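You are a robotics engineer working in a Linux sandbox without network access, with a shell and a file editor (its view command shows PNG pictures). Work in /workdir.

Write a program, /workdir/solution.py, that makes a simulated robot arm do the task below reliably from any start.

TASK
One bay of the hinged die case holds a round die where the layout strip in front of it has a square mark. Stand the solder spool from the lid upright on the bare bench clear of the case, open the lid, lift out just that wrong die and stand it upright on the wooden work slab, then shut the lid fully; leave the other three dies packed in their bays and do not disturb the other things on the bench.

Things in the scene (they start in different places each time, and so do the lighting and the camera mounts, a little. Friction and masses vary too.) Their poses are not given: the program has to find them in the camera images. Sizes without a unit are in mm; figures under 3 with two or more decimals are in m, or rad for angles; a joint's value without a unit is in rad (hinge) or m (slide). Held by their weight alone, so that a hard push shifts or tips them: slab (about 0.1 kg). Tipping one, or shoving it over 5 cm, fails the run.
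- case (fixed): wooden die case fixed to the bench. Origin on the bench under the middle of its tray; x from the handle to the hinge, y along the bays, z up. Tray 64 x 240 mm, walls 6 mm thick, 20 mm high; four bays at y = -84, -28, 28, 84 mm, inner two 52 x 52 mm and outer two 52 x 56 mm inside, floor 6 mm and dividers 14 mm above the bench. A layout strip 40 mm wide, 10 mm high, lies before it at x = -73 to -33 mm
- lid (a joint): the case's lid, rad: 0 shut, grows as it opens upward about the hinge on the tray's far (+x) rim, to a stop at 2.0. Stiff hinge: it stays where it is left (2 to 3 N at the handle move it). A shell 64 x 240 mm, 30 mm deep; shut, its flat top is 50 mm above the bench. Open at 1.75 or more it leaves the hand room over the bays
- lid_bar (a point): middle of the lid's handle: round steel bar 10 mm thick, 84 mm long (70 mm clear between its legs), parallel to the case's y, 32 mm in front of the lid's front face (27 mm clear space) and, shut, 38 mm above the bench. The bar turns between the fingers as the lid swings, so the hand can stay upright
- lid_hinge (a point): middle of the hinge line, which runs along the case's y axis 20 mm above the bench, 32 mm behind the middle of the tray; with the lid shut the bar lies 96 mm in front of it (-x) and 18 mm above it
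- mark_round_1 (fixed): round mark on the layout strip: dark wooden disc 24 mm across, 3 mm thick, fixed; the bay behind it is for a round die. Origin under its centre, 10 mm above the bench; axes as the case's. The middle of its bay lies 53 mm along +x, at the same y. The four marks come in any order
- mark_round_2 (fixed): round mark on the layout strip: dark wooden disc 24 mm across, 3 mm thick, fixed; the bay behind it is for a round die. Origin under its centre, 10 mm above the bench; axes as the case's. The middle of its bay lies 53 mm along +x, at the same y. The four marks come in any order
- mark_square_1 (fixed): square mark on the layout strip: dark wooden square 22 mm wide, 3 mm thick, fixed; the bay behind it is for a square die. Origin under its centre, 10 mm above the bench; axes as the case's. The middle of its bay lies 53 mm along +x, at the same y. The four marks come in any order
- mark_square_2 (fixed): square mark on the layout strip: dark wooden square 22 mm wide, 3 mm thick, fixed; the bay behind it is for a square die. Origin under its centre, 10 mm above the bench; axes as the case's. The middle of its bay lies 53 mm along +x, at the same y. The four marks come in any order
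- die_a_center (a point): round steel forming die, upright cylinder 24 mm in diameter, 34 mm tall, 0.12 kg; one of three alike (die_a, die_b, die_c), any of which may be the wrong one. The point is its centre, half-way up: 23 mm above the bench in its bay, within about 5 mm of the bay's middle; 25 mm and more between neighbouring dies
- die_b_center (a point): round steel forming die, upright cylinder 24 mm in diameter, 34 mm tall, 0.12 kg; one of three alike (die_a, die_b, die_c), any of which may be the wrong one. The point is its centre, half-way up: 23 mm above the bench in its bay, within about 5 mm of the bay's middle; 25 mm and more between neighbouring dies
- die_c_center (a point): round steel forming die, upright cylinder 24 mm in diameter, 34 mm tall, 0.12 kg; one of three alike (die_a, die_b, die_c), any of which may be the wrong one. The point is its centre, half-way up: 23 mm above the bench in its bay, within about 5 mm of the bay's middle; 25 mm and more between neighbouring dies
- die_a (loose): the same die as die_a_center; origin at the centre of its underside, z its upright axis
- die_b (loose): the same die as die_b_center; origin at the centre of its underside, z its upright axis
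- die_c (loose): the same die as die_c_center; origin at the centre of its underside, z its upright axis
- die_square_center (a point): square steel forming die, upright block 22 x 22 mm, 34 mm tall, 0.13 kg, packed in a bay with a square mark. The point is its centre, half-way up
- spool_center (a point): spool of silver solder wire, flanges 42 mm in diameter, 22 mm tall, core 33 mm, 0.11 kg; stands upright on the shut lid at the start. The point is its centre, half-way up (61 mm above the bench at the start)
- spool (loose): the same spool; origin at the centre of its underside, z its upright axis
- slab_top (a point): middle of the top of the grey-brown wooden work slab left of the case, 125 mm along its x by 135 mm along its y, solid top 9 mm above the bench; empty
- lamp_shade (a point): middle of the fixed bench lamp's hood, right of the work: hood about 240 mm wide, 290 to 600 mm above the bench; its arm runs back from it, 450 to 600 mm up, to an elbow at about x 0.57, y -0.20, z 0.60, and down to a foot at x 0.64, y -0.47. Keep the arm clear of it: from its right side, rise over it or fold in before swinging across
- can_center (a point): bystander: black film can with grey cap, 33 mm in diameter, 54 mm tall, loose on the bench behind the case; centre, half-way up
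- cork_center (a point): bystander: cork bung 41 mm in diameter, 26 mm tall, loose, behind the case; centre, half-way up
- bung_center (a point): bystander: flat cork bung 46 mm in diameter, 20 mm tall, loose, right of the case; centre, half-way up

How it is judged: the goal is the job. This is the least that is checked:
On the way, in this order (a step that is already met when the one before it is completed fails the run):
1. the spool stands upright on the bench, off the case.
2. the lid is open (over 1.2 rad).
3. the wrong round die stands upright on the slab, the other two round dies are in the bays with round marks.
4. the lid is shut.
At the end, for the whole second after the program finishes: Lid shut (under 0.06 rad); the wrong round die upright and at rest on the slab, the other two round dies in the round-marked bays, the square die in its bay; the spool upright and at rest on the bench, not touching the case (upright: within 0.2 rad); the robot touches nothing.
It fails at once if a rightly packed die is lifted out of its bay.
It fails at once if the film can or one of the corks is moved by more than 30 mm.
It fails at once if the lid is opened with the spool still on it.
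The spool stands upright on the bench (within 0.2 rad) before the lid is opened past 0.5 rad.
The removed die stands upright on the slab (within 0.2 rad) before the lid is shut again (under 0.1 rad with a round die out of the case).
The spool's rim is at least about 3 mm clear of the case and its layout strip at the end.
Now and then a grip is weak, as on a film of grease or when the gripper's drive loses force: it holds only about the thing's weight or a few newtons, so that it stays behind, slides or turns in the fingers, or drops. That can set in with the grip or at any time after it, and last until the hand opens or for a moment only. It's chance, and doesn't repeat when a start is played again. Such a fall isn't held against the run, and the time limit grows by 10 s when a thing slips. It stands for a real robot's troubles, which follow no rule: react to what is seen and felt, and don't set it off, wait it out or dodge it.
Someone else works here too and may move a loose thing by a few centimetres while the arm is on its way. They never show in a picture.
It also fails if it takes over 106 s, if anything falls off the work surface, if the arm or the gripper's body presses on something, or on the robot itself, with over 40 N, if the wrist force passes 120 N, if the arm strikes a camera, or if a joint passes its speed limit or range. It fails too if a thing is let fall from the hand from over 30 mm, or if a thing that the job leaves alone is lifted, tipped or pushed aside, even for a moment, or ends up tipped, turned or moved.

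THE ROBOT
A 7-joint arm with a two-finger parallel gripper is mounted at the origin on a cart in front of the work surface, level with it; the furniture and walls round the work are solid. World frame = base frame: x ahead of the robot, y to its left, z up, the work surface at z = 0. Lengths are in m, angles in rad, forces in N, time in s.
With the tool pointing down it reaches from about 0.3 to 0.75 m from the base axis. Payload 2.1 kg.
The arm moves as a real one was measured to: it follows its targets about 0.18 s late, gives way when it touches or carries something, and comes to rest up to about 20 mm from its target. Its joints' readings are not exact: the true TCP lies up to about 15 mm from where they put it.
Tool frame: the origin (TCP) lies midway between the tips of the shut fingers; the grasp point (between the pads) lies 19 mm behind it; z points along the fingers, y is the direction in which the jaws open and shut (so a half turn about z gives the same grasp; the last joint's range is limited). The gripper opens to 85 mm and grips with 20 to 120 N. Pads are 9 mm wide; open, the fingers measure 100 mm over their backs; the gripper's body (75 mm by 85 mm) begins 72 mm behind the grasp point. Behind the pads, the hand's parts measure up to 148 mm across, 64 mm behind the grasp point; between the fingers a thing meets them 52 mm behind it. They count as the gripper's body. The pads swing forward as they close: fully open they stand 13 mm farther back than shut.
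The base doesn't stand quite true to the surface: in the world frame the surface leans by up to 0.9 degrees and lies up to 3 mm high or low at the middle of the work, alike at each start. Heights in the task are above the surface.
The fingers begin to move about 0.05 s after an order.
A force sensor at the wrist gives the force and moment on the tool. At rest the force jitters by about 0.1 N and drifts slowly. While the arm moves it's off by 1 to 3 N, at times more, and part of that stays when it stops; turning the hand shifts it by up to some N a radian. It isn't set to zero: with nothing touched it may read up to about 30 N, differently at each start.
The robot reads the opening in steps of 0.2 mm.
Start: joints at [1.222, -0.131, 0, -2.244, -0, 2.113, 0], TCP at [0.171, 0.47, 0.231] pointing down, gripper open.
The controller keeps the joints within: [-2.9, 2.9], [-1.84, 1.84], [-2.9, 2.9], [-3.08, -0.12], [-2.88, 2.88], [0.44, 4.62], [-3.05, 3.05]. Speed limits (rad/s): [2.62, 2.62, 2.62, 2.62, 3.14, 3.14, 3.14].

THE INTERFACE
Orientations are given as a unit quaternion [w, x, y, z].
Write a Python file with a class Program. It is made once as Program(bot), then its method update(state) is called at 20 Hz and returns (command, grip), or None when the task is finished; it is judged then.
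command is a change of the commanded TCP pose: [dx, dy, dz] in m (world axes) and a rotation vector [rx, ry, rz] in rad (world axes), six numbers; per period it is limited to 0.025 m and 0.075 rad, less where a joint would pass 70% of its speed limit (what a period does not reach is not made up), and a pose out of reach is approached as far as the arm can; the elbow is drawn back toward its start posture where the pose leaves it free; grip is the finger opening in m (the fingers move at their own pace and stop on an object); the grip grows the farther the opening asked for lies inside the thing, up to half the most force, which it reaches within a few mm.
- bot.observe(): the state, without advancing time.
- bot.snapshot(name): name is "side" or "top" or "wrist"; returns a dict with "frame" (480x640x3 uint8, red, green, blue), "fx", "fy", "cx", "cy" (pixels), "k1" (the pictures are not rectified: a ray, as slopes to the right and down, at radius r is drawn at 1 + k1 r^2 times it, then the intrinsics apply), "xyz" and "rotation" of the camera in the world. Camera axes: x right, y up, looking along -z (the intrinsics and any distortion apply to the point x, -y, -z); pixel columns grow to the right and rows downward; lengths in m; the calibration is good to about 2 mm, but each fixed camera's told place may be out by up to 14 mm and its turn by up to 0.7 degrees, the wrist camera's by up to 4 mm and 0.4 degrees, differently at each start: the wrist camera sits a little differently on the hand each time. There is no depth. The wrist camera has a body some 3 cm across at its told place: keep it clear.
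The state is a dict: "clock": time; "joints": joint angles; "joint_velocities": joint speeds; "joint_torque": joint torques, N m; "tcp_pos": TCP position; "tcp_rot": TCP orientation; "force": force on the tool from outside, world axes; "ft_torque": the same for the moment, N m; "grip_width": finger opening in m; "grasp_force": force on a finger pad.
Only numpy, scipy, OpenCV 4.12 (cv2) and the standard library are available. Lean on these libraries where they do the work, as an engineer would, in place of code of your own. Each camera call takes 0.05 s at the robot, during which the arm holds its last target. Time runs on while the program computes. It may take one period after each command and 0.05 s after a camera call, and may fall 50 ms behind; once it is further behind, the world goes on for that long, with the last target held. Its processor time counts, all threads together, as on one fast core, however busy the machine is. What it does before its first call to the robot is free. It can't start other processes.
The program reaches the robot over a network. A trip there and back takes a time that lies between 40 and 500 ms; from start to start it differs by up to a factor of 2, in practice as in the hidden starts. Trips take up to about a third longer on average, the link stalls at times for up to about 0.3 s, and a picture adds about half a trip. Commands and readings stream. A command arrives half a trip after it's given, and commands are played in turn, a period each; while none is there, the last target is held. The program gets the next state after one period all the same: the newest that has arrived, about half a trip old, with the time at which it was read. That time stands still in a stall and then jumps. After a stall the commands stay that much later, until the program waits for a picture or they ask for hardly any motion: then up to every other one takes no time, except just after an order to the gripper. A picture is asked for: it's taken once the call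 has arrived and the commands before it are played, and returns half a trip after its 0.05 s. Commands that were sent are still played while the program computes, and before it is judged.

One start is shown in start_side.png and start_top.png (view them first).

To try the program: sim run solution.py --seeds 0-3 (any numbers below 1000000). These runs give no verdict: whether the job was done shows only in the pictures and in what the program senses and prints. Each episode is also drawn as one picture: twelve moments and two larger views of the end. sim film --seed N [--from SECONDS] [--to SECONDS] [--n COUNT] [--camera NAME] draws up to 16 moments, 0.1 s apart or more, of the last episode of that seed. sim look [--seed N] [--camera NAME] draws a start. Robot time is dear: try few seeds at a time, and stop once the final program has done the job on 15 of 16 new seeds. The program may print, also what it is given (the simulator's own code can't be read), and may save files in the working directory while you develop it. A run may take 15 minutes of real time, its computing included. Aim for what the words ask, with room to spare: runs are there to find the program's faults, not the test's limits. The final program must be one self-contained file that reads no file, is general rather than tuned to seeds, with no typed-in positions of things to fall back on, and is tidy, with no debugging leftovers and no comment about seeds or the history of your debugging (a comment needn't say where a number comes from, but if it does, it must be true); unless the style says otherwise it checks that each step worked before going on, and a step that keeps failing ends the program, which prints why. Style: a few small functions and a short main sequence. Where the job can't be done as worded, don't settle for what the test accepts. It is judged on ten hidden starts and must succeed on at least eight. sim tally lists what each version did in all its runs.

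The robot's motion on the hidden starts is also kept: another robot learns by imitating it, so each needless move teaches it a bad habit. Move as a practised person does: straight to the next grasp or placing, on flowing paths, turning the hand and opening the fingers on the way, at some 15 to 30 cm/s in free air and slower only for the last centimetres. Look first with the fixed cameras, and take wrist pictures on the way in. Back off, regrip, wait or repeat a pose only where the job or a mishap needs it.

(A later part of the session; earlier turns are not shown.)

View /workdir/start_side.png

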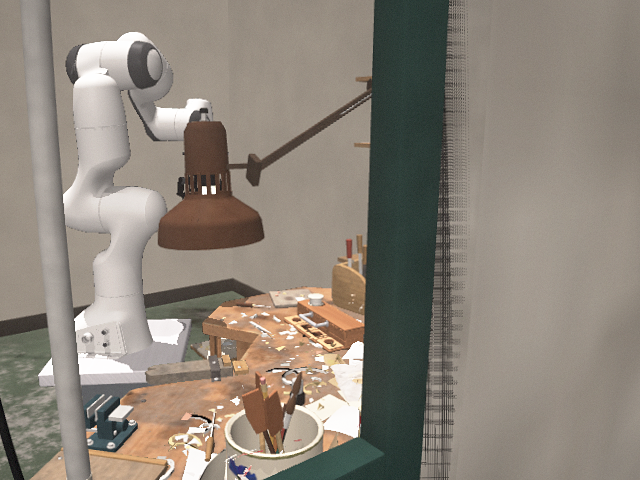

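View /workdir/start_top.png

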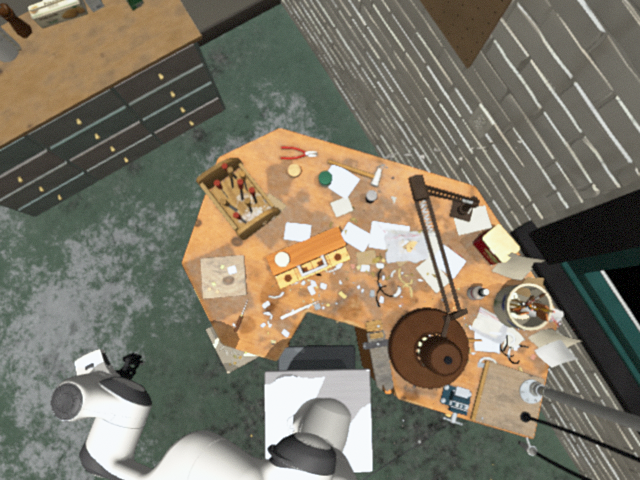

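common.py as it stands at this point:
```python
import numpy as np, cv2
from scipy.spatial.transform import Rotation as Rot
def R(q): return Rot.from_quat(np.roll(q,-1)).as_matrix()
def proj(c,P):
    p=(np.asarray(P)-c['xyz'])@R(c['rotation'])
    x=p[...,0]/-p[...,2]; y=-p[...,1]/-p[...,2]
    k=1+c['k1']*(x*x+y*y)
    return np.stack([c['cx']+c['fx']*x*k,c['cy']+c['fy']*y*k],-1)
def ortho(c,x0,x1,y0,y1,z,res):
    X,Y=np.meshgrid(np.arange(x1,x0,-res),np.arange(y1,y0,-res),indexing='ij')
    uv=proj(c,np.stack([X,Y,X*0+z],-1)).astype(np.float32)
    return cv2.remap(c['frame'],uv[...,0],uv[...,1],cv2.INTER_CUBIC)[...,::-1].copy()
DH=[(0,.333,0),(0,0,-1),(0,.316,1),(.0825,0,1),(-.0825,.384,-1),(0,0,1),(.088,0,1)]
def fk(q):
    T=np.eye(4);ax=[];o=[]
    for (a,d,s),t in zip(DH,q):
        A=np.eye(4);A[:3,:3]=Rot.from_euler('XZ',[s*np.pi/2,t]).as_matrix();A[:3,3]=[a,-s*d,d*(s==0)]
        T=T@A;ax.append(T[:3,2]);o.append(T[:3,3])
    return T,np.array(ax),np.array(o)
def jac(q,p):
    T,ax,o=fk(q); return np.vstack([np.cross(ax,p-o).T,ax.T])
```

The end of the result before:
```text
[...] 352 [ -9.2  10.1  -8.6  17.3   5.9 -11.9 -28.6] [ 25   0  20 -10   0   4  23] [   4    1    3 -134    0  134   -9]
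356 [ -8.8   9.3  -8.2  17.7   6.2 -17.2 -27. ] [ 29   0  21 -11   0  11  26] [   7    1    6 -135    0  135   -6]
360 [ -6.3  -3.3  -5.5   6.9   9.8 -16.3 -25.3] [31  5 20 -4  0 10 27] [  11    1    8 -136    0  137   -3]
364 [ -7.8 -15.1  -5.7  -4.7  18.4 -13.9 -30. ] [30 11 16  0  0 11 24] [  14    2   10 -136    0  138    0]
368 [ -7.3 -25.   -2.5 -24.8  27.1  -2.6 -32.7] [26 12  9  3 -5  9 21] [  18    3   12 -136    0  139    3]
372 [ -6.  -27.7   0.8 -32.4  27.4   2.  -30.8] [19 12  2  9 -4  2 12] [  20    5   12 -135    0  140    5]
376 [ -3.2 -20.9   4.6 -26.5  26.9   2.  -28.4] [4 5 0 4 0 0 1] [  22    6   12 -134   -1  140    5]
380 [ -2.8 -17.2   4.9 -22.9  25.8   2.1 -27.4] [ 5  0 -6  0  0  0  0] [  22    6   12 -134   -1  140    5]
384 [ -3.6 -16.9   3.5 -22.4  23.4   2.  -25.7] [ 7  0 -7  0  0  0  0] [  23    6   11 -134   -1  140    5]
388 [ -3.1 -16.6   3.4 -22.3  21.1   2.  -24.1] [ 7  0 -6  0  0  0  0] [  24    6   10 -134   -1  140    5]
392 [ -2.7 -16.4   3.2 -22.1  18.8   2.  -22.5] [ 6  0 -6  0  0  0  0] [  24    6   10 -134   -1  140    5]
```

```bash
cd /workdir; cat > fit.py <<'E'
from common import *
import pickle
from scipy.optimize import least_squares
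np.set_printoptions(precision=2,suppress=True,linewidth=200)
log,pics=pickle.load(open(f'd1/0.pkl','rb'))
for a in (160,178,196,232,250,268,326): print(a,np.mean([l[0]['joint_torque'] for l in log[a:a+6]],0))
# quasi-static model, planar joints
idx=[1,3,5]
T=np.array([l[0]['clock'] for l in log]);Q=np.array([l[0]['joints'] for l in log])
Js=[jac(l[0]['joints'],l[0]['tcp_pos']) for l in log]
Qc=np.array([l[0]['joints']+np.linalg.pinv(J)@np.r_[l[1]-l[0]['tcp_pos'],Rot.from_matrix(l[2]@R(l[0]['tcp_rot']).T).as_rotvec()] for l,J in zip(log,Js)])
Tc=T.copy()
for i in range(len(T)-1):
    if T[i+1]-T[i]>.12: Tc[i]=T[i-1]+.05 if i else 0
def sim(x):
    kq=x[:3];kx,kr=x[3:5];f=x[5:8];tau,dl=x[8:10];b=x[10:13]
    ts=np.arange(0,T[-1],.025);q=Q[0,idx].copy();out=[]
    qc=np.stack([np.interp(ts-dl,Tc,Qc[:,j]) for j in idx],1)
    ii=np.searchsorted(T,ts).clip(0,len(T)-1);fr=np.zeros(3)
    for k,t in enumerate(ts):
        J=Js[ii[k]][:,idx];K=np.diag(kq)+J.T@np.diag([kx]*3+[kr]*3)@J
        D=K*tau;tq=K@(qc[k]-q)+b
        if k==0:v=np.zeros(3)
        for it in range(6):
            for j in range(3):
                r=tq[j]-D[j]@v+D[j,j]*v[j]; v[j]=np.sign(r)*max(abs(r)-f[j],0)/D[j,j]
        q=q+v*.025;out.append(q)
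    out=np.array(out);return np.stack([np.interp(T,ts,out[:,j]) for j in range(3)],1)
def res(x):
    d=sim(x)-Q[:,idx]
    return np.array([(J[:,idx]@e)*[1,1,1,.2,.2,.2] for J,e in zip(Js,d)]).ravel()*1e3
x0=np.array([30,25,25,750,15,1,1,.5,.15,.15,0,0,0.])
r=least_squares(res,x0,x_scale=np.abs(x0)+.2,diff_step=None,max_nfev=25,loss='soft_l1');print(r.x,np.std(r.fun.reshape(-1,6),0))
print(r.fun.reshape(-1,6)[::12])
E
time python3 fit.py
```

```text
160 [ -1.02 -30.87   0.66  19.78   0.45   3.03  -0.5 ]
178 [ -1.04 -30.7    0.67  20.41   0.48   3.07  -0.5 ]
196 [ -1.02 -30.49   0.66  21.02   0.51   3.08  -0.5 ]
232 [ -1.06 -30.51   0.65  21.     0.63   3.07  -0.21]
250 [ -1.02 -30.99   0.7   21.38   0.61   2.92  -0.22]
268 [ -1.03 -30.8    0.69  21.4    0.61   2.62  -0.21]
326 [ -0.63 -30.34   0.58  23.57   0.61   1.87   0.52]
[ 37.56  14.24  59.84 162.77  -9.54   0.68   0.65   1.18   0.16   0.23   0.49  -0.19   0.31] [2.11 1.49 1.22 0.39 0.71 0.07]
[[ 0.    0.    0.    0.    0.    0.  ]
 [-0.79 -1.92  0.14 -0.03  0.04  0.  ]
 [-7.96 -7.72 -3.53 -0.57  1.66  0.26]
 [-3.46 -1.74 -1.24 -0.32  1.12  0.12]
 [-2.4  -0.53  1.05  0.59  0.17  0.1 ]
 [-5.46  0.8   2.94  1.57  0.71  0.16]
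 [ 0.89 -0.2  -0.05 -0.25  0.04 -0.03]
 [ 1.03 -0.14 -0.01 -0.2  -0.04 -0.02]
 [ 1.26 -0.42 -3.1  -0.59  0.45 -0.01]
 [ 0.6   0.39  3.55  0.36 -0.56 -0.  ]
 [-0.15  0.12  1.    0.12 -0.15 -0.  ]
 [ 0.05  0.1   1.08  0.09 -0.26 -0.  ]
 [ 0.36  0.36  3.46  0.3  -1.49 -0.01]
 [ 1.1  -0.05  0.02 -0.03 -0.69 -0.  ]
 [ 1.   -0.03 -0.   -0.03 -0.69 -0.  ]
 [ 0.74 -0.03 -0.06 -0.02 -0.52 -0.  ]
 [ 0.41 -0.02 -0.16 -0.01 -0.3  -0.  ]
 [ 0.28 -0.01 -0.19 -0.01 -0.21 -0.  ]
 [ 0.3  -0.01 -0.18 -0.01 -0.22 -0.  ]
 [ 0.28 -0.01 -0.19 -0.01 -0.21 -0.  ]
 [ 0.28 -0.01 -0.19 -0.01 -0.21 -0.  ]
 [ 0.29 -0.01 -0.2  -0.01 -0.21 -0.  ]
 [ 0.71  0.    0.64  0.   -0.56 -0.  ]
 [ 0.34 -0.01 -0.08 -0.   -0.26 -0.  ]
 [-0.01  0.01  0.32  0.   -0.37 -0.  ]
 [-0.99  0.01 -0.38  0.01  0.04 -0.  ]
 [-0.05 -0.   -0.51 -0.    0.11 -0.  ]
 [ 1.32 -0.01  0.39 -0.01  0.16  0.  ]
 [ 1.33 -0.    0.41 -0.01  0.18  0.  ]
 [ 0.29  0.03 -0.02 -0.01  0.43  0.  ]
 [-3.36 -1.17 -2.25 -0.51  1.45  0.01]
 [-1.87 -1.27  0.05 -0.93  1.35  0.02]
 [-0.48 -0.13 -0.72 -0.77  1.47 -0.  ]]
/workdir/fit.py:26: RuntimeWarning: overflow encountered in scalar divide
  r=tq[j]-D[j]@v+D[j,j]*v[j]; v[j]=np.sign(r)*max(abs(r)-f[j],0)/D[j,j]
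/workdir/fit.py:26: RuntimeWarning: invalid value encountered in matmul
  r=tq[j]-D[j]@v+D[j,j]*v[j]; v[j]=np.sign(r)*max(abs(r)-f[j],0)/D[j,j]
/workdir/fit.py:22: RuntimeWarning: invalid value encountered in matmul
  D=K*tau;tq=K@(qc[k]-q)+b

real	0m12.592s
user	0m16.401s
sys	0m0.052s
```

```bash
cd /workdir; python3 -c "
from common import *
import pickle
np.set_printoptions(precision=2,suppress=True,linewidth=200)
log,pics=pickle.load(open(f'd1/1.pkl','rb'))
Kq=np.diag([40,30,50,25,35,25,10.]);Kx=np.diag([400]*3+[15]*3)
for i in (80,122,162,180,198,216,234,252,272,330,392):
  st,p,r,g=log[i]
  J=jac(st['joints'],st['tcp_pos'])
  e=-np.r_[st['tcp_pos']-p,Rot.from_matrix(R(st['tcp_rot'])@r.T).as_rotvec()]
  print(i,(Kq+J.T@Kx@J)@np.linalg.pinv(J)@e, np.mean([l[0]['joint_torque'] for l in log[i-3:i+3]],0))
print(np.linalg.inv(J@np.linalg.inv(Kq+J.T@Kx@J)@J.T).diagonal(),1/(J@np.linalg.inv(Kq+J.T@Kx@J)@J.T).diagonal())
"
```

```text
80 [ 0.14 -0.43 -0.07  2.48  0.26  1.5  -0.46] [ -1.   -25.35   1.68  24.03   1.39   3.    -0.51]
122 [-0.02 -1.07  0.05  2.61  0.3   1.47 -0.42] [ -1.01 -30.94   0.44  22.79   1.15   2.97  -0.45]
162 [-0.25 -1.99 -0.27  0.2  -0.58  0.96 -0.44] [ -1.03 -30.87   0.65  19.78   0.44   3.04  -0.5 ]
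180 [-0.29 -2.   -0.31  1.03 -0.54  1.18 -0.44] [ -1.03 -30.7    0.65  20.4    0.48   3.07  -0.51]
198 [-0.31 -1.96 -0.33  1.79 -0.52  1.36 -0.45] [ -1.03 -30.48   0.67  21.02   0.51   3.07  -0.52]
216 [-0.37 -1.97 -0.39  1.77 -0.45  1.35 -0.29] [ -1.06 -30.5    0.64  21.01   0.57   3.07  -0.36]
234 [-0.37 -1.98 -0.39  1.77 -0.38  1.35 -0.15] [ -1.05 -30.51   0.65  20.99   0.62   3.07  -0.21]
252 [-0.34 -2.48 -0.37  2.04 -0.39  1.15 -0.15] [ -1.03 -31.01   0.7   21.38   0.62   2.92  -0.21]
272 [-0.36 -2.27 -0.38  1.68 -0.41  0.69 -0.15] [ -1.01 -30.81   0.7   21.41   0.61   2.63  -0.2 ]
330 [-0.47  0.15 -0.5   1.6  -0.09 -0.6   0.49] [ -0.65 -30.34   0.58  23.57   0.6    1.87   0.51]
392 [-0.48 -0.39 -0.76  2.31 -0.73  0.92  0.36] [  0.64 -31.44   0.1   22.04  -0.01   2.87   0.36]
[796.82 667.   693.52 131.62 108.08  24.85] [566.2  523.57 595.9   98.52  74.11  22.69]
```

```bash
cd /workdir; python3 -c "
from common import *
import pickle
S=[(pickle.load(open(f'd0/{k}.pkl','rb'))) for k in (0,1)]
S=[(d['wrist'],d['st']) for d in S]
P=[pickle.load(open(f'd1/{k}.pkl','rb'))[1] for k in (0,1)]
S+=[(p[2][1],p[2][2]) for p in P]
o=[]
for c,st in S:
  Rt=R(st['tcp_rot']);im=np.clip(c['frame'][...,::-1]*2.,0,255).astype(np.uint8);im=cv2.resize(im,None,fx=6,fy=6,interpolation=0)
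  for x in (-.0045,.0045):
    for y in (-.0427,.0427):
      for z in (-.013,-.03):
        u=proj(c,st['tcp_pos']+Rt@[x,y,z]);cv2.circle(im,tuple(((u+.5)*6).astype(int)),3,(0,0,255),-1)
  o.append(np.vstack([im[280*6:370*6,140*6:215*6],im[280*6:370*6,360*6:435*6]]))
cv2.imwrite('v.png',np.hstack(o))
o=[]
for c in (P[0][5][1],P[1][5][1],P[1][9][1],P[1][10][1]):
  L=np.log(cv2.GaussianBlur(c['frame'].astype(np.float32),(0,0),.8)+4)
  o.append(np.hstack([(L[...,0]-L[...,1])*350,(L[...,1]-L[...,2])*300,(L[...,0]-L[...,2])*170]).clip(0,255)[:400])
cv2.imwrite('w.png',np.vstack(o))
"
```

View /workdir/v.png

View /workdir/w.png

```text
[ WARN:0@0.331] global loadsave.cpp:1063 imwrite_ Unsupported depth image for selected encoder is fallbacked to CV_8U.
```

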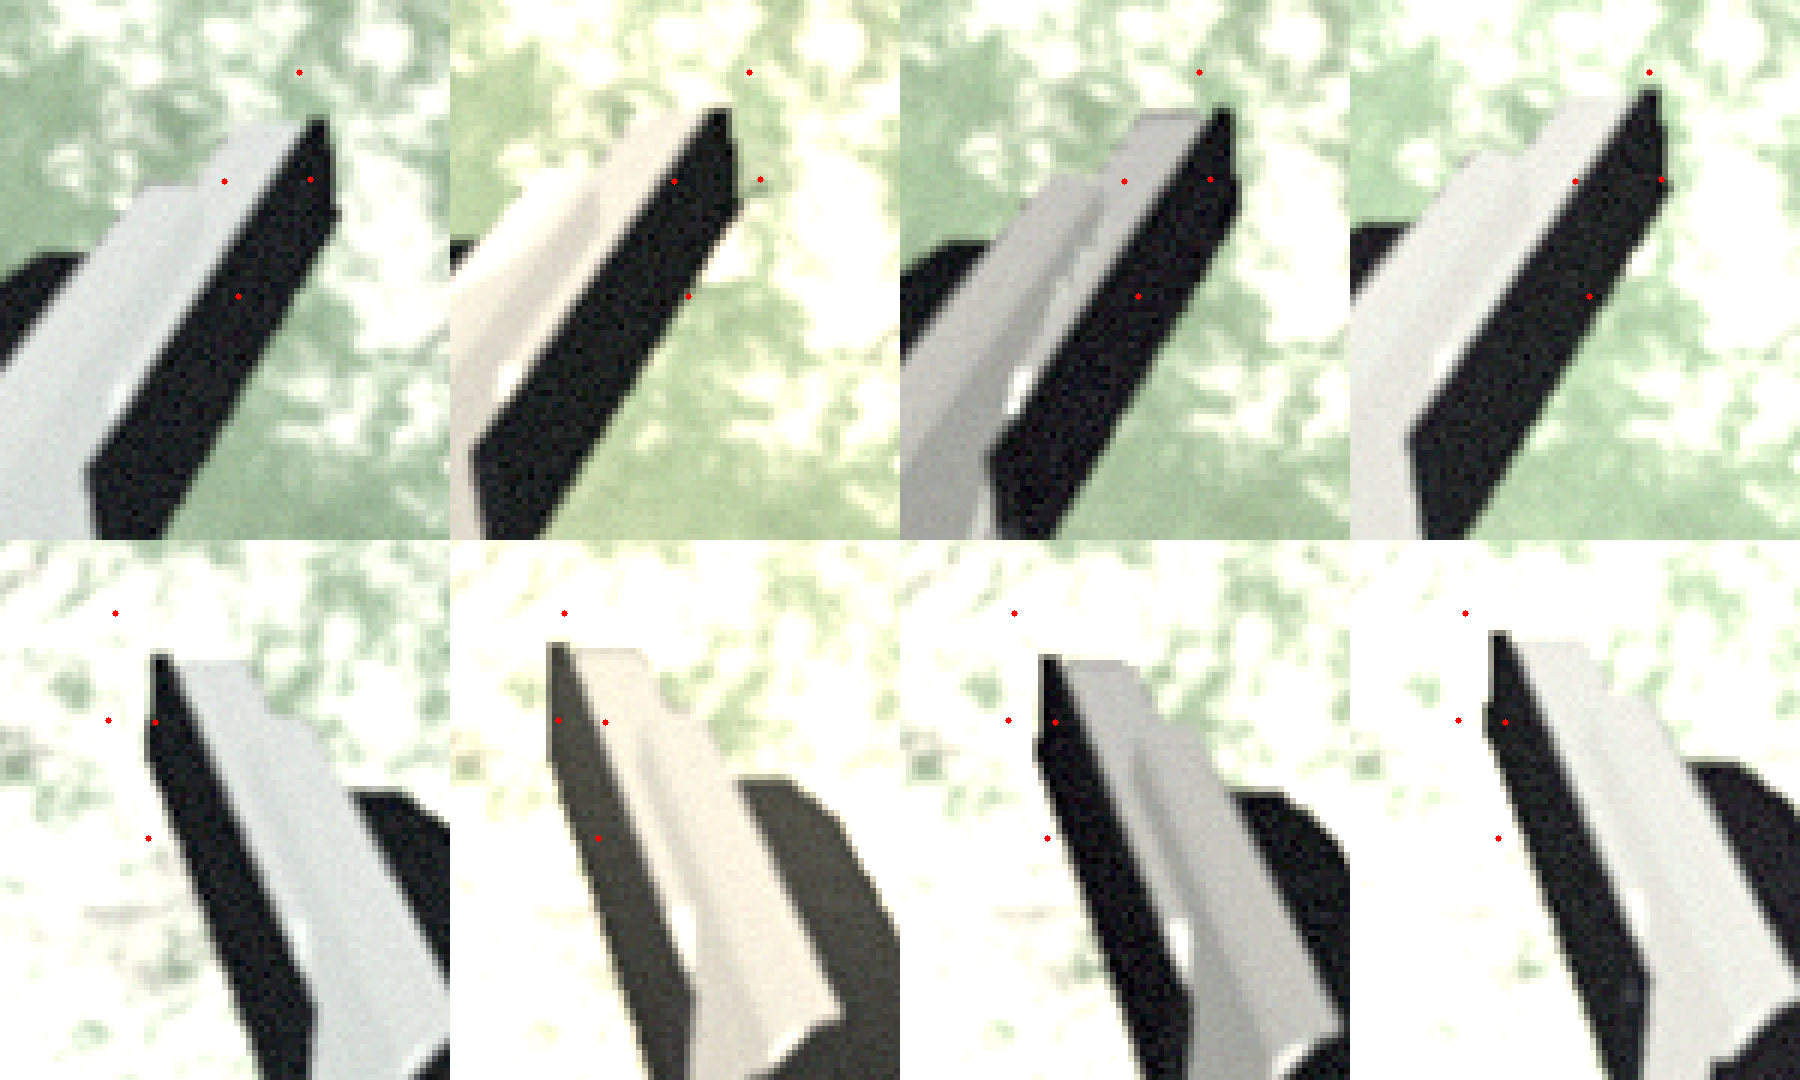

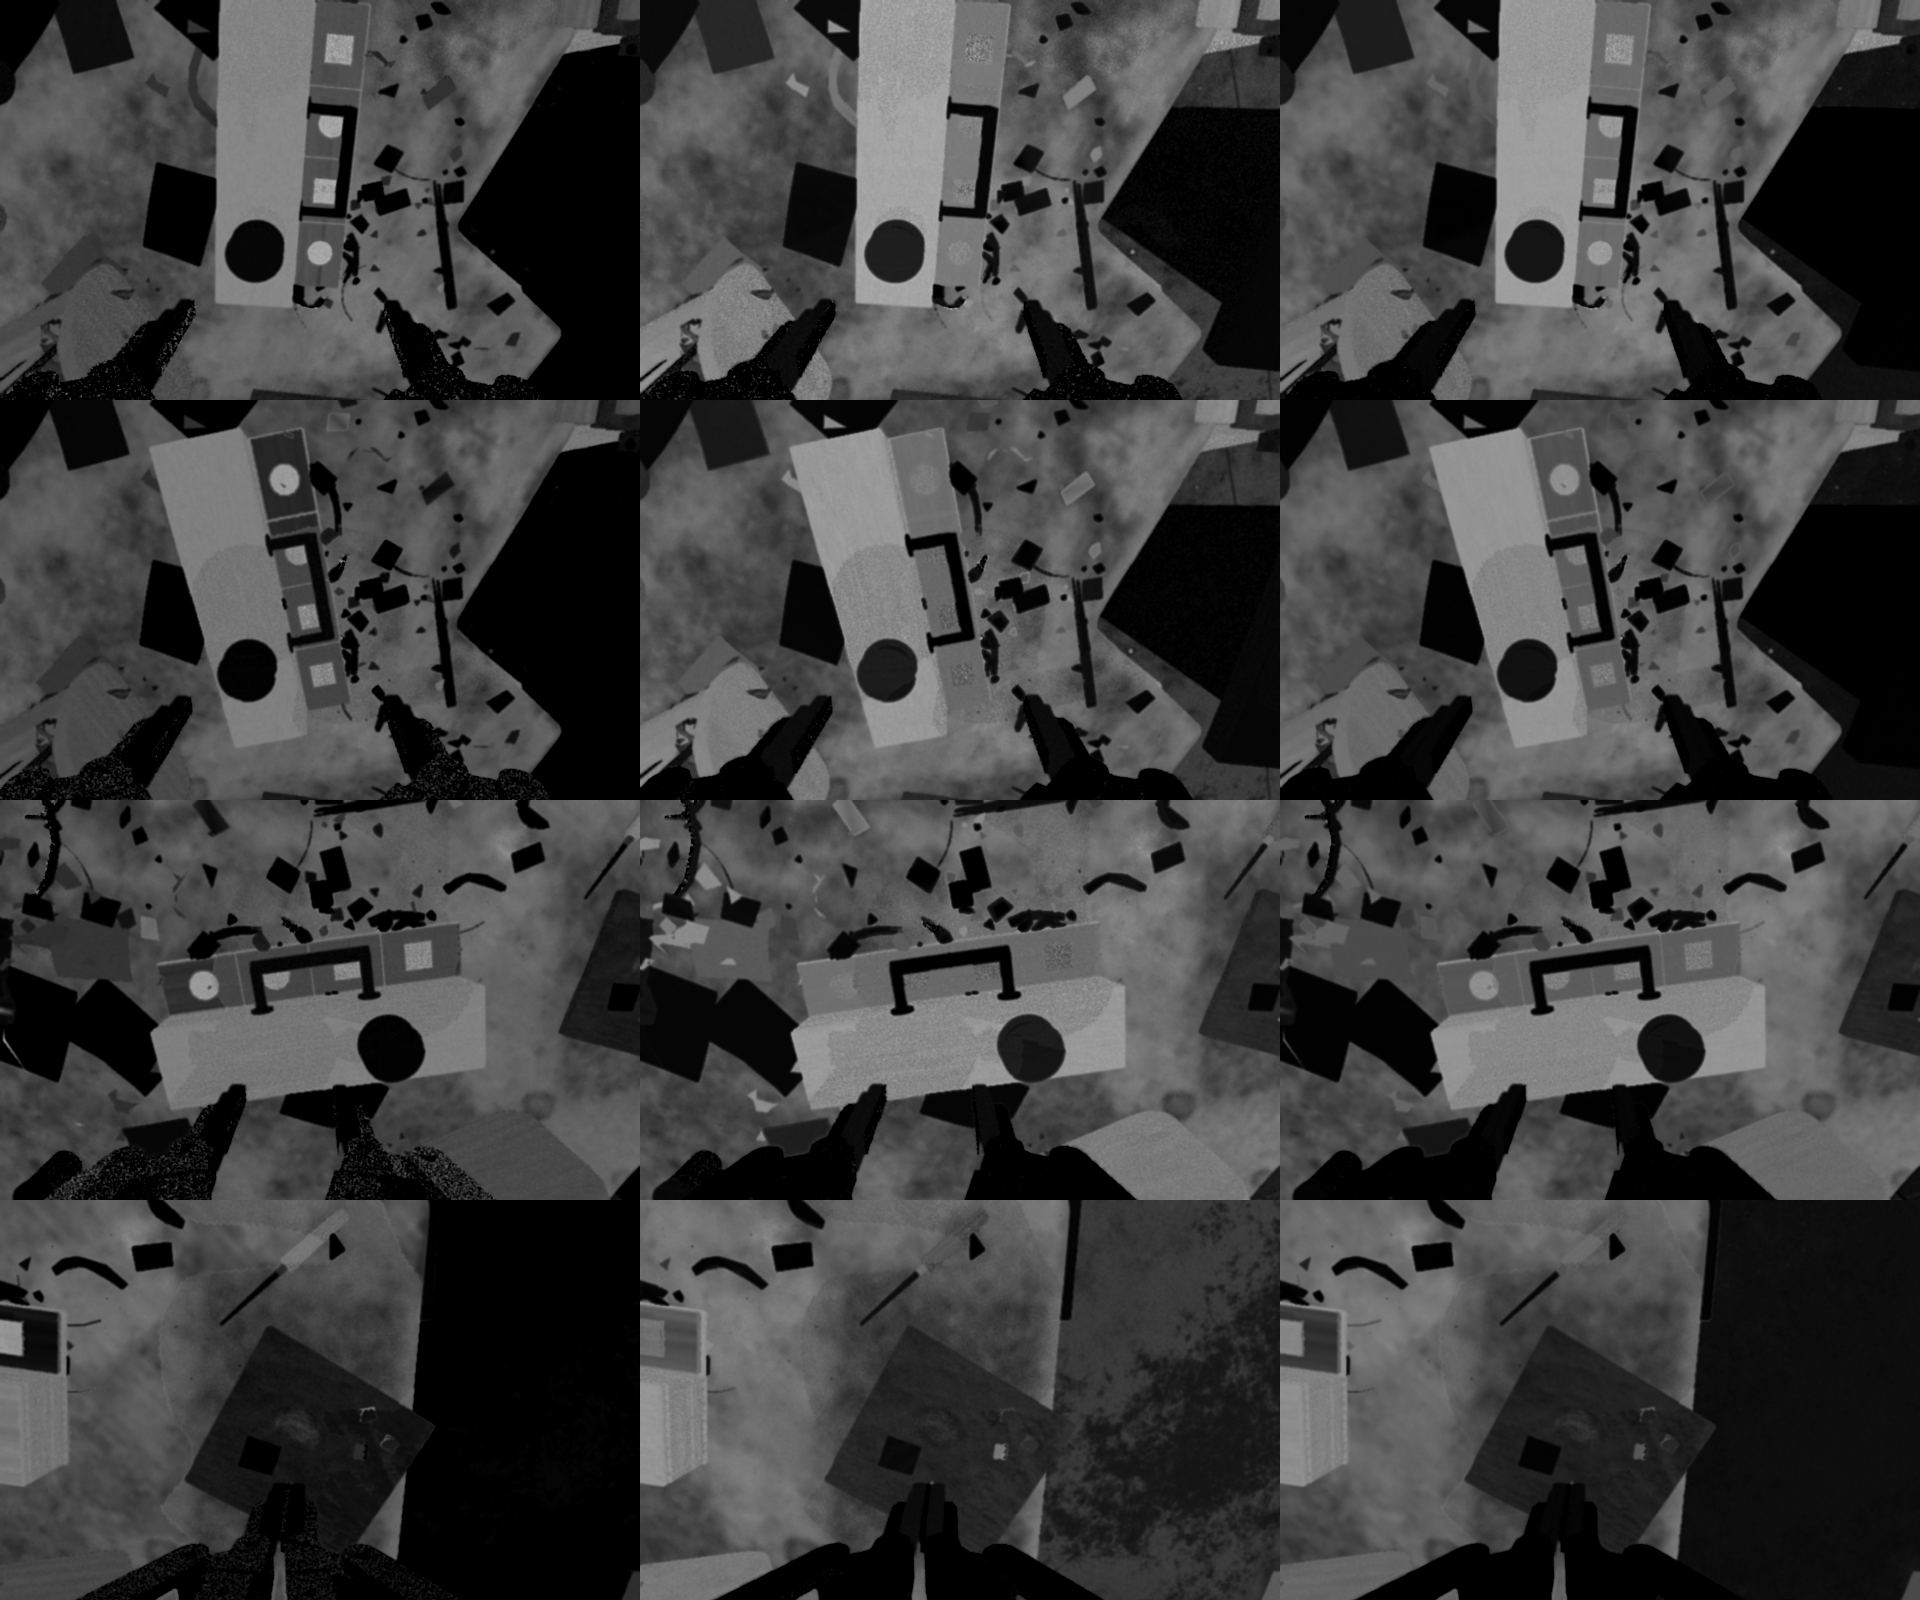

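```bash
cd /workdir; cat > vis.py <<'E'
import cv2
import numpy as np
from scipy.optimize import least_squares
from scipy.spatial.transform import Rotation as Rot

cv2.setNumThreads(1)

# ---------------------------------------------------------------- shapes
# A pose is [x, y, z, roll, pitch, yaw, lid angle]. A shape is a list of convex parts,
# (corners, +1 if redder than its surroundings or -1 if greyer, whether it swings with the lid).
BAYS = (-.084, -.028, .028, .084)
MARK_X, LID_TOP, BAY_FLOOR, SLAB_TOP = -.053, .050, .006, .009
HINGE, BAR = np.array([.032, 0, .020]), np.array([-.064, 0, .038])
UP = np.array([0, 0, 1.])


def box(xs, ys, zs):
    return np.array([(x, y, z) for x in xs for y in ys for z in zs], float)


def cylinder(radius, ends, at=(0, 0, 0), axis=2):
    turn = np.linspace(0, 2 * np.pi, 24, endpoint=False)
    rims = [(radius * np.cos(a), radius * np.sin(a), end) for a in turn for end in ends]
    return np.roll(rims, axis - 2, axis=1) + at


def mark(y, square):
    if square:
        return [(box((-.011, .011), (-.011, .011), (.010, .013)) + (MARK_X, y, 0), 1, False)]
    return [(cylinder(.012, (.010, .013), (MARK_X, y, 0)), 1, False)]


LID = [(box((-.032, .032), (-.12, .12), (.020, LID_TOP)), 1, True),
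       (cylinder(.005, (-.042, .042), BAR, axis=1), -1, True),
       (cylinder(.005, (0, .030), BAR + (0, .040, 0), axis=0), -1, True),
       (cylinder(.005, (0, .030), BAR - (0, .040, 0), axis=0), -1, True)]
CASE = LID + [part for y in BAYS for part in mark(y, False)]
SPOOL = [(cylinder(.021, (0, .022)), -1, False)]
ROUND_DIE = [(cylinder(.012, (0, .034)), -1, False)]
SQUARE_DIE = [(box((-.011, .011), (-.011, .011), (0, .034)), -1, False)]
SLAB = [(box((-.0625, .0625), (-.0675, .0675), (0, SLAB_TOP)), -1, False)]


def rotation(quat):
    return Rot.from_quat(np.roll(quat, -1))


def to_world(pose, points, on_lid=False):
    swung = Rot.from_rotvec([0, pose[6], 0]).apply(points - HINGE) + HINGE
    points = np.where(np.asarray(on_lid)[..., None], swung, points)
    return Rot.from_euler("xyz", pose[3:6]).apply(points) + pose[:3]


def to_local(pose, points):
    return Rot.from_euler("xyz", pose[3:6]).apply(points - pose[:3], inverse=True)


def pose_at(point, yaw=0.):
    return np.r_[point, 0, 0, yaw, 0]


# ---------------------------------------------------------------- seeing
class View:
    """A picture as redness, log(R/G), which shadows leave alone, with its camera model."""

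    def __init__(self, shot, mount_error=np.zeros(3)):
        self.rgb = shot["frame"]
        self.axes = rotation(shot["rotation"]).as_matrix() * (1, -1, -1)
        self.eye = shot["xyz"] + self.axes @ mount_error
        self.focal, self.centre = np.array([shot["fx"], shot["fy"]]), np.array([shot["cx"], shot["cy"]])
        self.k1 = shot["k1"]
        smooth = cv2.GaussianBlur(self.rgb.astype(np.float32), (0, 0), .8) + 6
        self.red = np.log(smooth[..., 0] / smooth[..., 1])
        gripper = (smooth.max(axis=2) < 28).astype(np.uint8)
        self.red[cv2.dilate(gripper, np.ones((3, 3))) > 0] = np.nan

    def pixels(self, points):
        ray = (points - self.eye) @ self.axes
        slope = ray[..., :2] / ray[..., 2:]
        return self.centre + self.focal * slope * (1 + self.k1 * (slope ** 2).sum(-1, keepdims=True))

    def sample(self, pixels):
        return cv2.remap(self.red, pixels.astype(np.float32), None, cv2.INTER_LINEAR, borderValue=np.nan)

    def plan(self, centre, reach, step):
        """Level grid round a point, and the redness seen there."""
        ticks = np.arange(-round(reach / step), round(reach / step) + 1) * step
        grid = centre + np.stack(np.meshgrid(ticks, ticks, [0], indexing="ij"), -1)[:, :, 0]
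        return grid, self.sample(self.pixels(grid))


def outline(view, shape, pose, spacing=.003):
    """Points on a shape's silhouettes, their normals in the picture (toward grey), and lid flags."""
    points, normals, on_lid = [], [], []
    for corners, sign, swings in shape:
        seen = view.pixels(to_world(pose, corners, swings))
        hull = cv2.convexHull(seen.astype(np.float32), returnPoints=False).ravel()
        hull = np.r_[hull, hull[0]]
        run = np.r_[0, np.cumsum(np.linalg.norm(np.diff(corners[hull], axis=0), axis=1))]
        at = np.arange(spacing / 2, run[-1], max(spacing, run[-1] / 100))
        side = np.diff(seen[hull], axis=0)[np.searchsorted(run, at) - 1]
        points.append(np.column_stack([np.interp(at, run, c) for c in corners[hull].T]))
        normals.append(sign * side[:, ::-1] * (1, -1) / np.linalg.norm(side, axis=1, keepdims=True))
        on_lid.append(np.full(len(at), swings))
    return np.vstack(points), np.vstack(normals), np.concatenate(on_lid)


def edge_drop(view, pixels, normals, reach):
    """Fall in redness across each outline point, at offsets of up to `reach` pixels."""
    offsets = np.arange(-reach - 1.5, reach + 1.6, .5)
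    profile = view.sample(pixels[:, None] + normals[:, None] * offsets[:, None])
    return offsets[3:-3], np.nan_to_num(profile[:, :-6] - profile[:, 6:])


def match(view, shape, pose):
    """How well a shape's outline lies on edges: near 1 if all of it does, 0 if none."""
    points, normals, on_lid = outline(view, shape, pose)
    _, drop = edge_drop(view, view.pixels(to_world(pose, points, on_lid)), normals, 0)
    return np.tanh(drop / .1).mean()


def search(view, shape, guess, reach, turns=(0,), step=.002):
    """Best pose of a shape within `reach` of a guess, trying the given turns."""
    corners = np.vstack([part[0] for part in shape])
    centre = guess[:3] + UP * corners[:, 2].mean()
    half = round((np.linalg.norm(corners[:, :2], axis=1).max() + .03) / step)
    grid, red = view.plan(centre, reach + half * step, step)
    slope = np.nan_to_num(np.dstack(np.gradient(cv2.GaussianBlur(red, (0, 0), 1))))
    slope /= np.linalg.norm(slope, axis=2, keepdims=True) + .03
    found = []
    for turn in turns:
        pose = guess + pose_at((0, 0, 0), turn)
        points, normals, on_lid = outline(view, shape, pose)
        ray = to_world(pose, points, on_lid) - view.eye
        spot = view.eye + ray * (centre[2] - view.eye[2]) / ray[:, 2:]
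        toward_red = -(normals @ view.axes[:2, :2].T)
        cells = np.clip(np.round((spot - centre)[:, :2] / step).astype(int) + half, 0, 2 * half)
        template = np.zeros((2 * half + 1, 2 * half + 1, 2), np.float32)
        np.add.at(template, tuple(cells.T), toward_red)
        _, score, _, (col, row) = cv2.minMaxLoc(cv2.matchTemplate(slope, template, cv2.TM_CCORR))
        pose[:2] = grid[row + half, col + half, :2]
        found.append((score, pose))
    return max(found, key=lambda hit: hit[0])[1]


def refine(view, shape, guess, doubt, reaches=(8, 4, 2)):
    """Pull a shape's outline onto the edges near it. `doubt` is the guess's spread, 0 where fixed."""
    pose, doubt = guess.copy(), np.array(doubt)
    free = np.eye(7)[:, doubt > 0] * doubt[doubt > 0]
    change = np.zeros(free.shape[1])
    for reach in reaches:
        points, normals, on_lid = outline(view, shape, pose)
        pixels = view.pixels(to_world(pose, points, on_lid))
        offsets, drop = edge_drop(view, pixels, normals, reach)
        sure = drop.max(axis=1) > .07
        if sure.sum() < 8:
            break
        peak = np.maximum(drop - .7 * drop.max(axis=1, keepdims=True), 0)[sure]
        edges = pixels[sure] + normals[sure] * (peak @ offsets / peak.sum(axis=1))[:, None]

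        def misfit(change):
            seen = view.pixels(to_world(guess + free @ change, points[sure], on_lid[sure]))
            return np.r_[((seen - edges) * normals[sure]).sum(axis=1), change]

        change = least_squares(misfit, change, loss="cauchy", f_scale=max(reach / 3, 1), max_nfev=6).x
        pose = guess + free @ change
    return pose


def mount_error(shot, state):
    """Shift of the wrist camera, in its own axes, that puts the open pads where they are seen."""
    view, hand = View(shot), rotation(state["tcp_rot"])
    gap = state["grip_width"] / 2
    tips = state["tcp_pos"] + hand.apply([(-.0038, gap, -.013), (-.0038, -gap, -.013)])
    shifts = []
    for tip, inward in zip(tips, (1, -1)):
        u, v = view.pixels(tip)
        left, top = int(u) - 20, int(v) - 20
        patch = view.rgb[top:top + 50, left:left + 40].max(axis=2)
        pad = cv2.morphologyEx((patch < np.percentile(patch, 3) + 14).astype(np.uint8), cv2.MORPH_OPEN, np.ones((2, 2)), anchor=(0, 0))
        rows, cols = np.nonzero(pad)
        corner = (left + inward * (inward * cols[rows < rows.min() + 4]).max() + inward / 2, top + rows.min() - .5)
        shifts.append(((u, v) - np.array(corner)) / view.focal * ((tip - view.eye) @ view.axes)[2])
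    return np.r_[np.mean(shifts, axis=0), 0]
E
cat > t1.py <<'E'
from vis import *
import pickle,time
np.set_printoptions(precision=1,suppress=True,linewidth=200)
def draw(v,items,k=1):
    im=cv2.resize(v.rgb[...,::-1].copy(),None,fx=k,fy=k)
    for sh,p in items:
        pts,n,l=outline(v,sh,p)
        for u in v.pixels(to_world(p,pts,l)): cv2.circle(im,tuple(np.round((u+.5)*k-.5).astype(int)),0 if k==1 else 1,(255,255,0),-1)
    return im
def top(v):
    t=time.process_time()
    case=search(v,CASE,pose_at((.5,0,0)),.15,np.arange(-.6,.9,.06),.003)
    case=refine(v,CASE,case,[.01,.01,0,0,0,.1,0],(2,1))
    sp=search(v,SPOOL,pose_at(to_world(case,UP*LID_TOP)),.11,step=.003)
    sl=search(v,SLAB,pose_at(to_world(case,np.array([0,.3,0]))),.17,np.arange(-.75,.76,.1),.003)
    print('top',case*1e3,sp[:3]*1e3,sl*1e3,match(v,CASE,case).round(2),match(v,SPOOL,sp).round(2),match(v,SLAB,sl).round(2),time.process_time()-t)
    return case,sp,sl
if __name__=='__main__':
  o=[]
  for k in (0,1):
    d=pickle.load(open(f'd0/{k}.pkl','rb'));top(View(d['top']));print(mount_error(d['wrist'],d['st'])*1e3)
  for k in (0,1):
    log,pics=pickle.load(open(f'd1/{k}.pkl','rb'))
    v=View(pics[0][1]);case,sp,sl=top(v);me=mount_error(pics[2][1],pics[2][2]);print(me*1e3)
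    r=[draw(v,[(CASE,case),(SPOOL,sp),(SLAB,sl)],3)[500:980,560:1200]]
    for i in (4,5,7,8,9):
        t=time.process_time();v=View(pics[i][1],me)
        c=search(v,CASE,case,.05);c=refine(v,CASE,c,[.02,.02,.015,.01,.01,.05,0])
        g=to_local(case,sp[:3]);s=search(v,SPOOL,pose_at(to_world(c,g)),.05);s=refine(v,SPOOL,s,[.01,.01,0,0,0,0,0],(4,2))
        print(c*1e3,to_local(c,s[:3])*1e3,s[:3]*1e3,match(v,CASE,c).round(2),match(v,SPOOL,s).round(2),time.process_time()-t)
        r.append(draw(v,[(CASE,c),(SPOOL,s)]))
    o+=[np.hstack(r[:3]),np.hstack(r[3:])]
  cv2.imwrite('v.png',np.vstack(o))
E
python3 t1.py
```

View /workdir/v.png

```text
top [528.5 -11.8   0.    0.    0.   48.    0. ] [525.5   0.2  50. ] [433.1 290.9   0.    0.    0.  -50.    0. ] 0.79 1.0 0.68 0.14609426599999997
[-2.2 -2.7  0. ]
top [506.8  51.1   0.    0.    0.  382.    0. ] [491.8  69.1  50. ] [407.  320.4   0.    0.    0.   50.    0. ] 0.77 1.0 0.57 0.14350272600000014
[ 1.8 -1.8  0. ]
top [520.9  -6.2   0.    0.    0.   75.    0. ] [514.9  59.8  50. ] [441.4 305.    0.    0.    0.   50.    0. ] 0.8 1.0 0.68 0.14017624400000006
[-1.8 -2.2  0. ]
[516.1 -18.7   3.8 -19.6   2.4  80.6   0. ] [-1.2 67.6 50. ] [509.5  49.5  52.5] 0.66 0.99 0.044972567000000074
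[516.  -18.4   3.8 -21.3  -5.6  80.7   0. ] [-1.  67.5 50. ] [509.1  49.9  52.4] 0.68 0.99 0.04432996700000014
[514.6 -17.    2.8 -13.7  11.6  83.6   0. ] [-1.3 68.1 50. ] [508.1  51.6  51.9] 0.69 0.99 0.04506064799999998
[514.7 -16.    3.  -22.1   7.6  84.1   0. ] [44.9 25.4 49.4] [557.5  14.2  51.6] 0.57 0.24 0.044587627999999935
[516.8 -18.4   2.9 -15.8   8.6  82.9   0. ] [-0.9 67.4 50. ] [510.7  49.5  51.8] 0.63 0.99 0.04457852699999987
top [519.5  17.5   0.    0.    0.  352.    0. ] [504.5  62.5  50. ] [431.1 269.1   0.    0.    0.  -50.    0. ] 0.75 1.0 0.81 0.14089519400000006
[-0.9 -0.7  0. ]
[527.4  20.8   5.5 -27.4  16.5 350.7   0. ] [ 0.7 47.5 50. ] [512.   67.2  54.2] 0.6 0.99 0.045744407000000153
[527.   20.8   5.6 -24.9  17.1 351.6   0. ] [ 0.8 47.4 50. ] [511.7  67.   54.4] 0.62 0.99 0.044591676999999885
[525.4  22.    5.5 -21.3  20.2 354.8   0. ] [ 0.7 48.  50. ] [510.   68.6  54.4] 0.52 0.99 0.04398118699999998
[525.6  23.    5.1 -29.4  15.2 356.6   0. ] [ 30.6 -12.1  48.7] [558.7  24.   53.7] 0.49 0.18 0.04526951800000001
[526.5  20.8   4.3 -27.2  16.4 350.9   0. ] [ 0.9 47.9 50. ] [511.1  67.6  53. ] 0.53 0.98 0.04388323699999974
```

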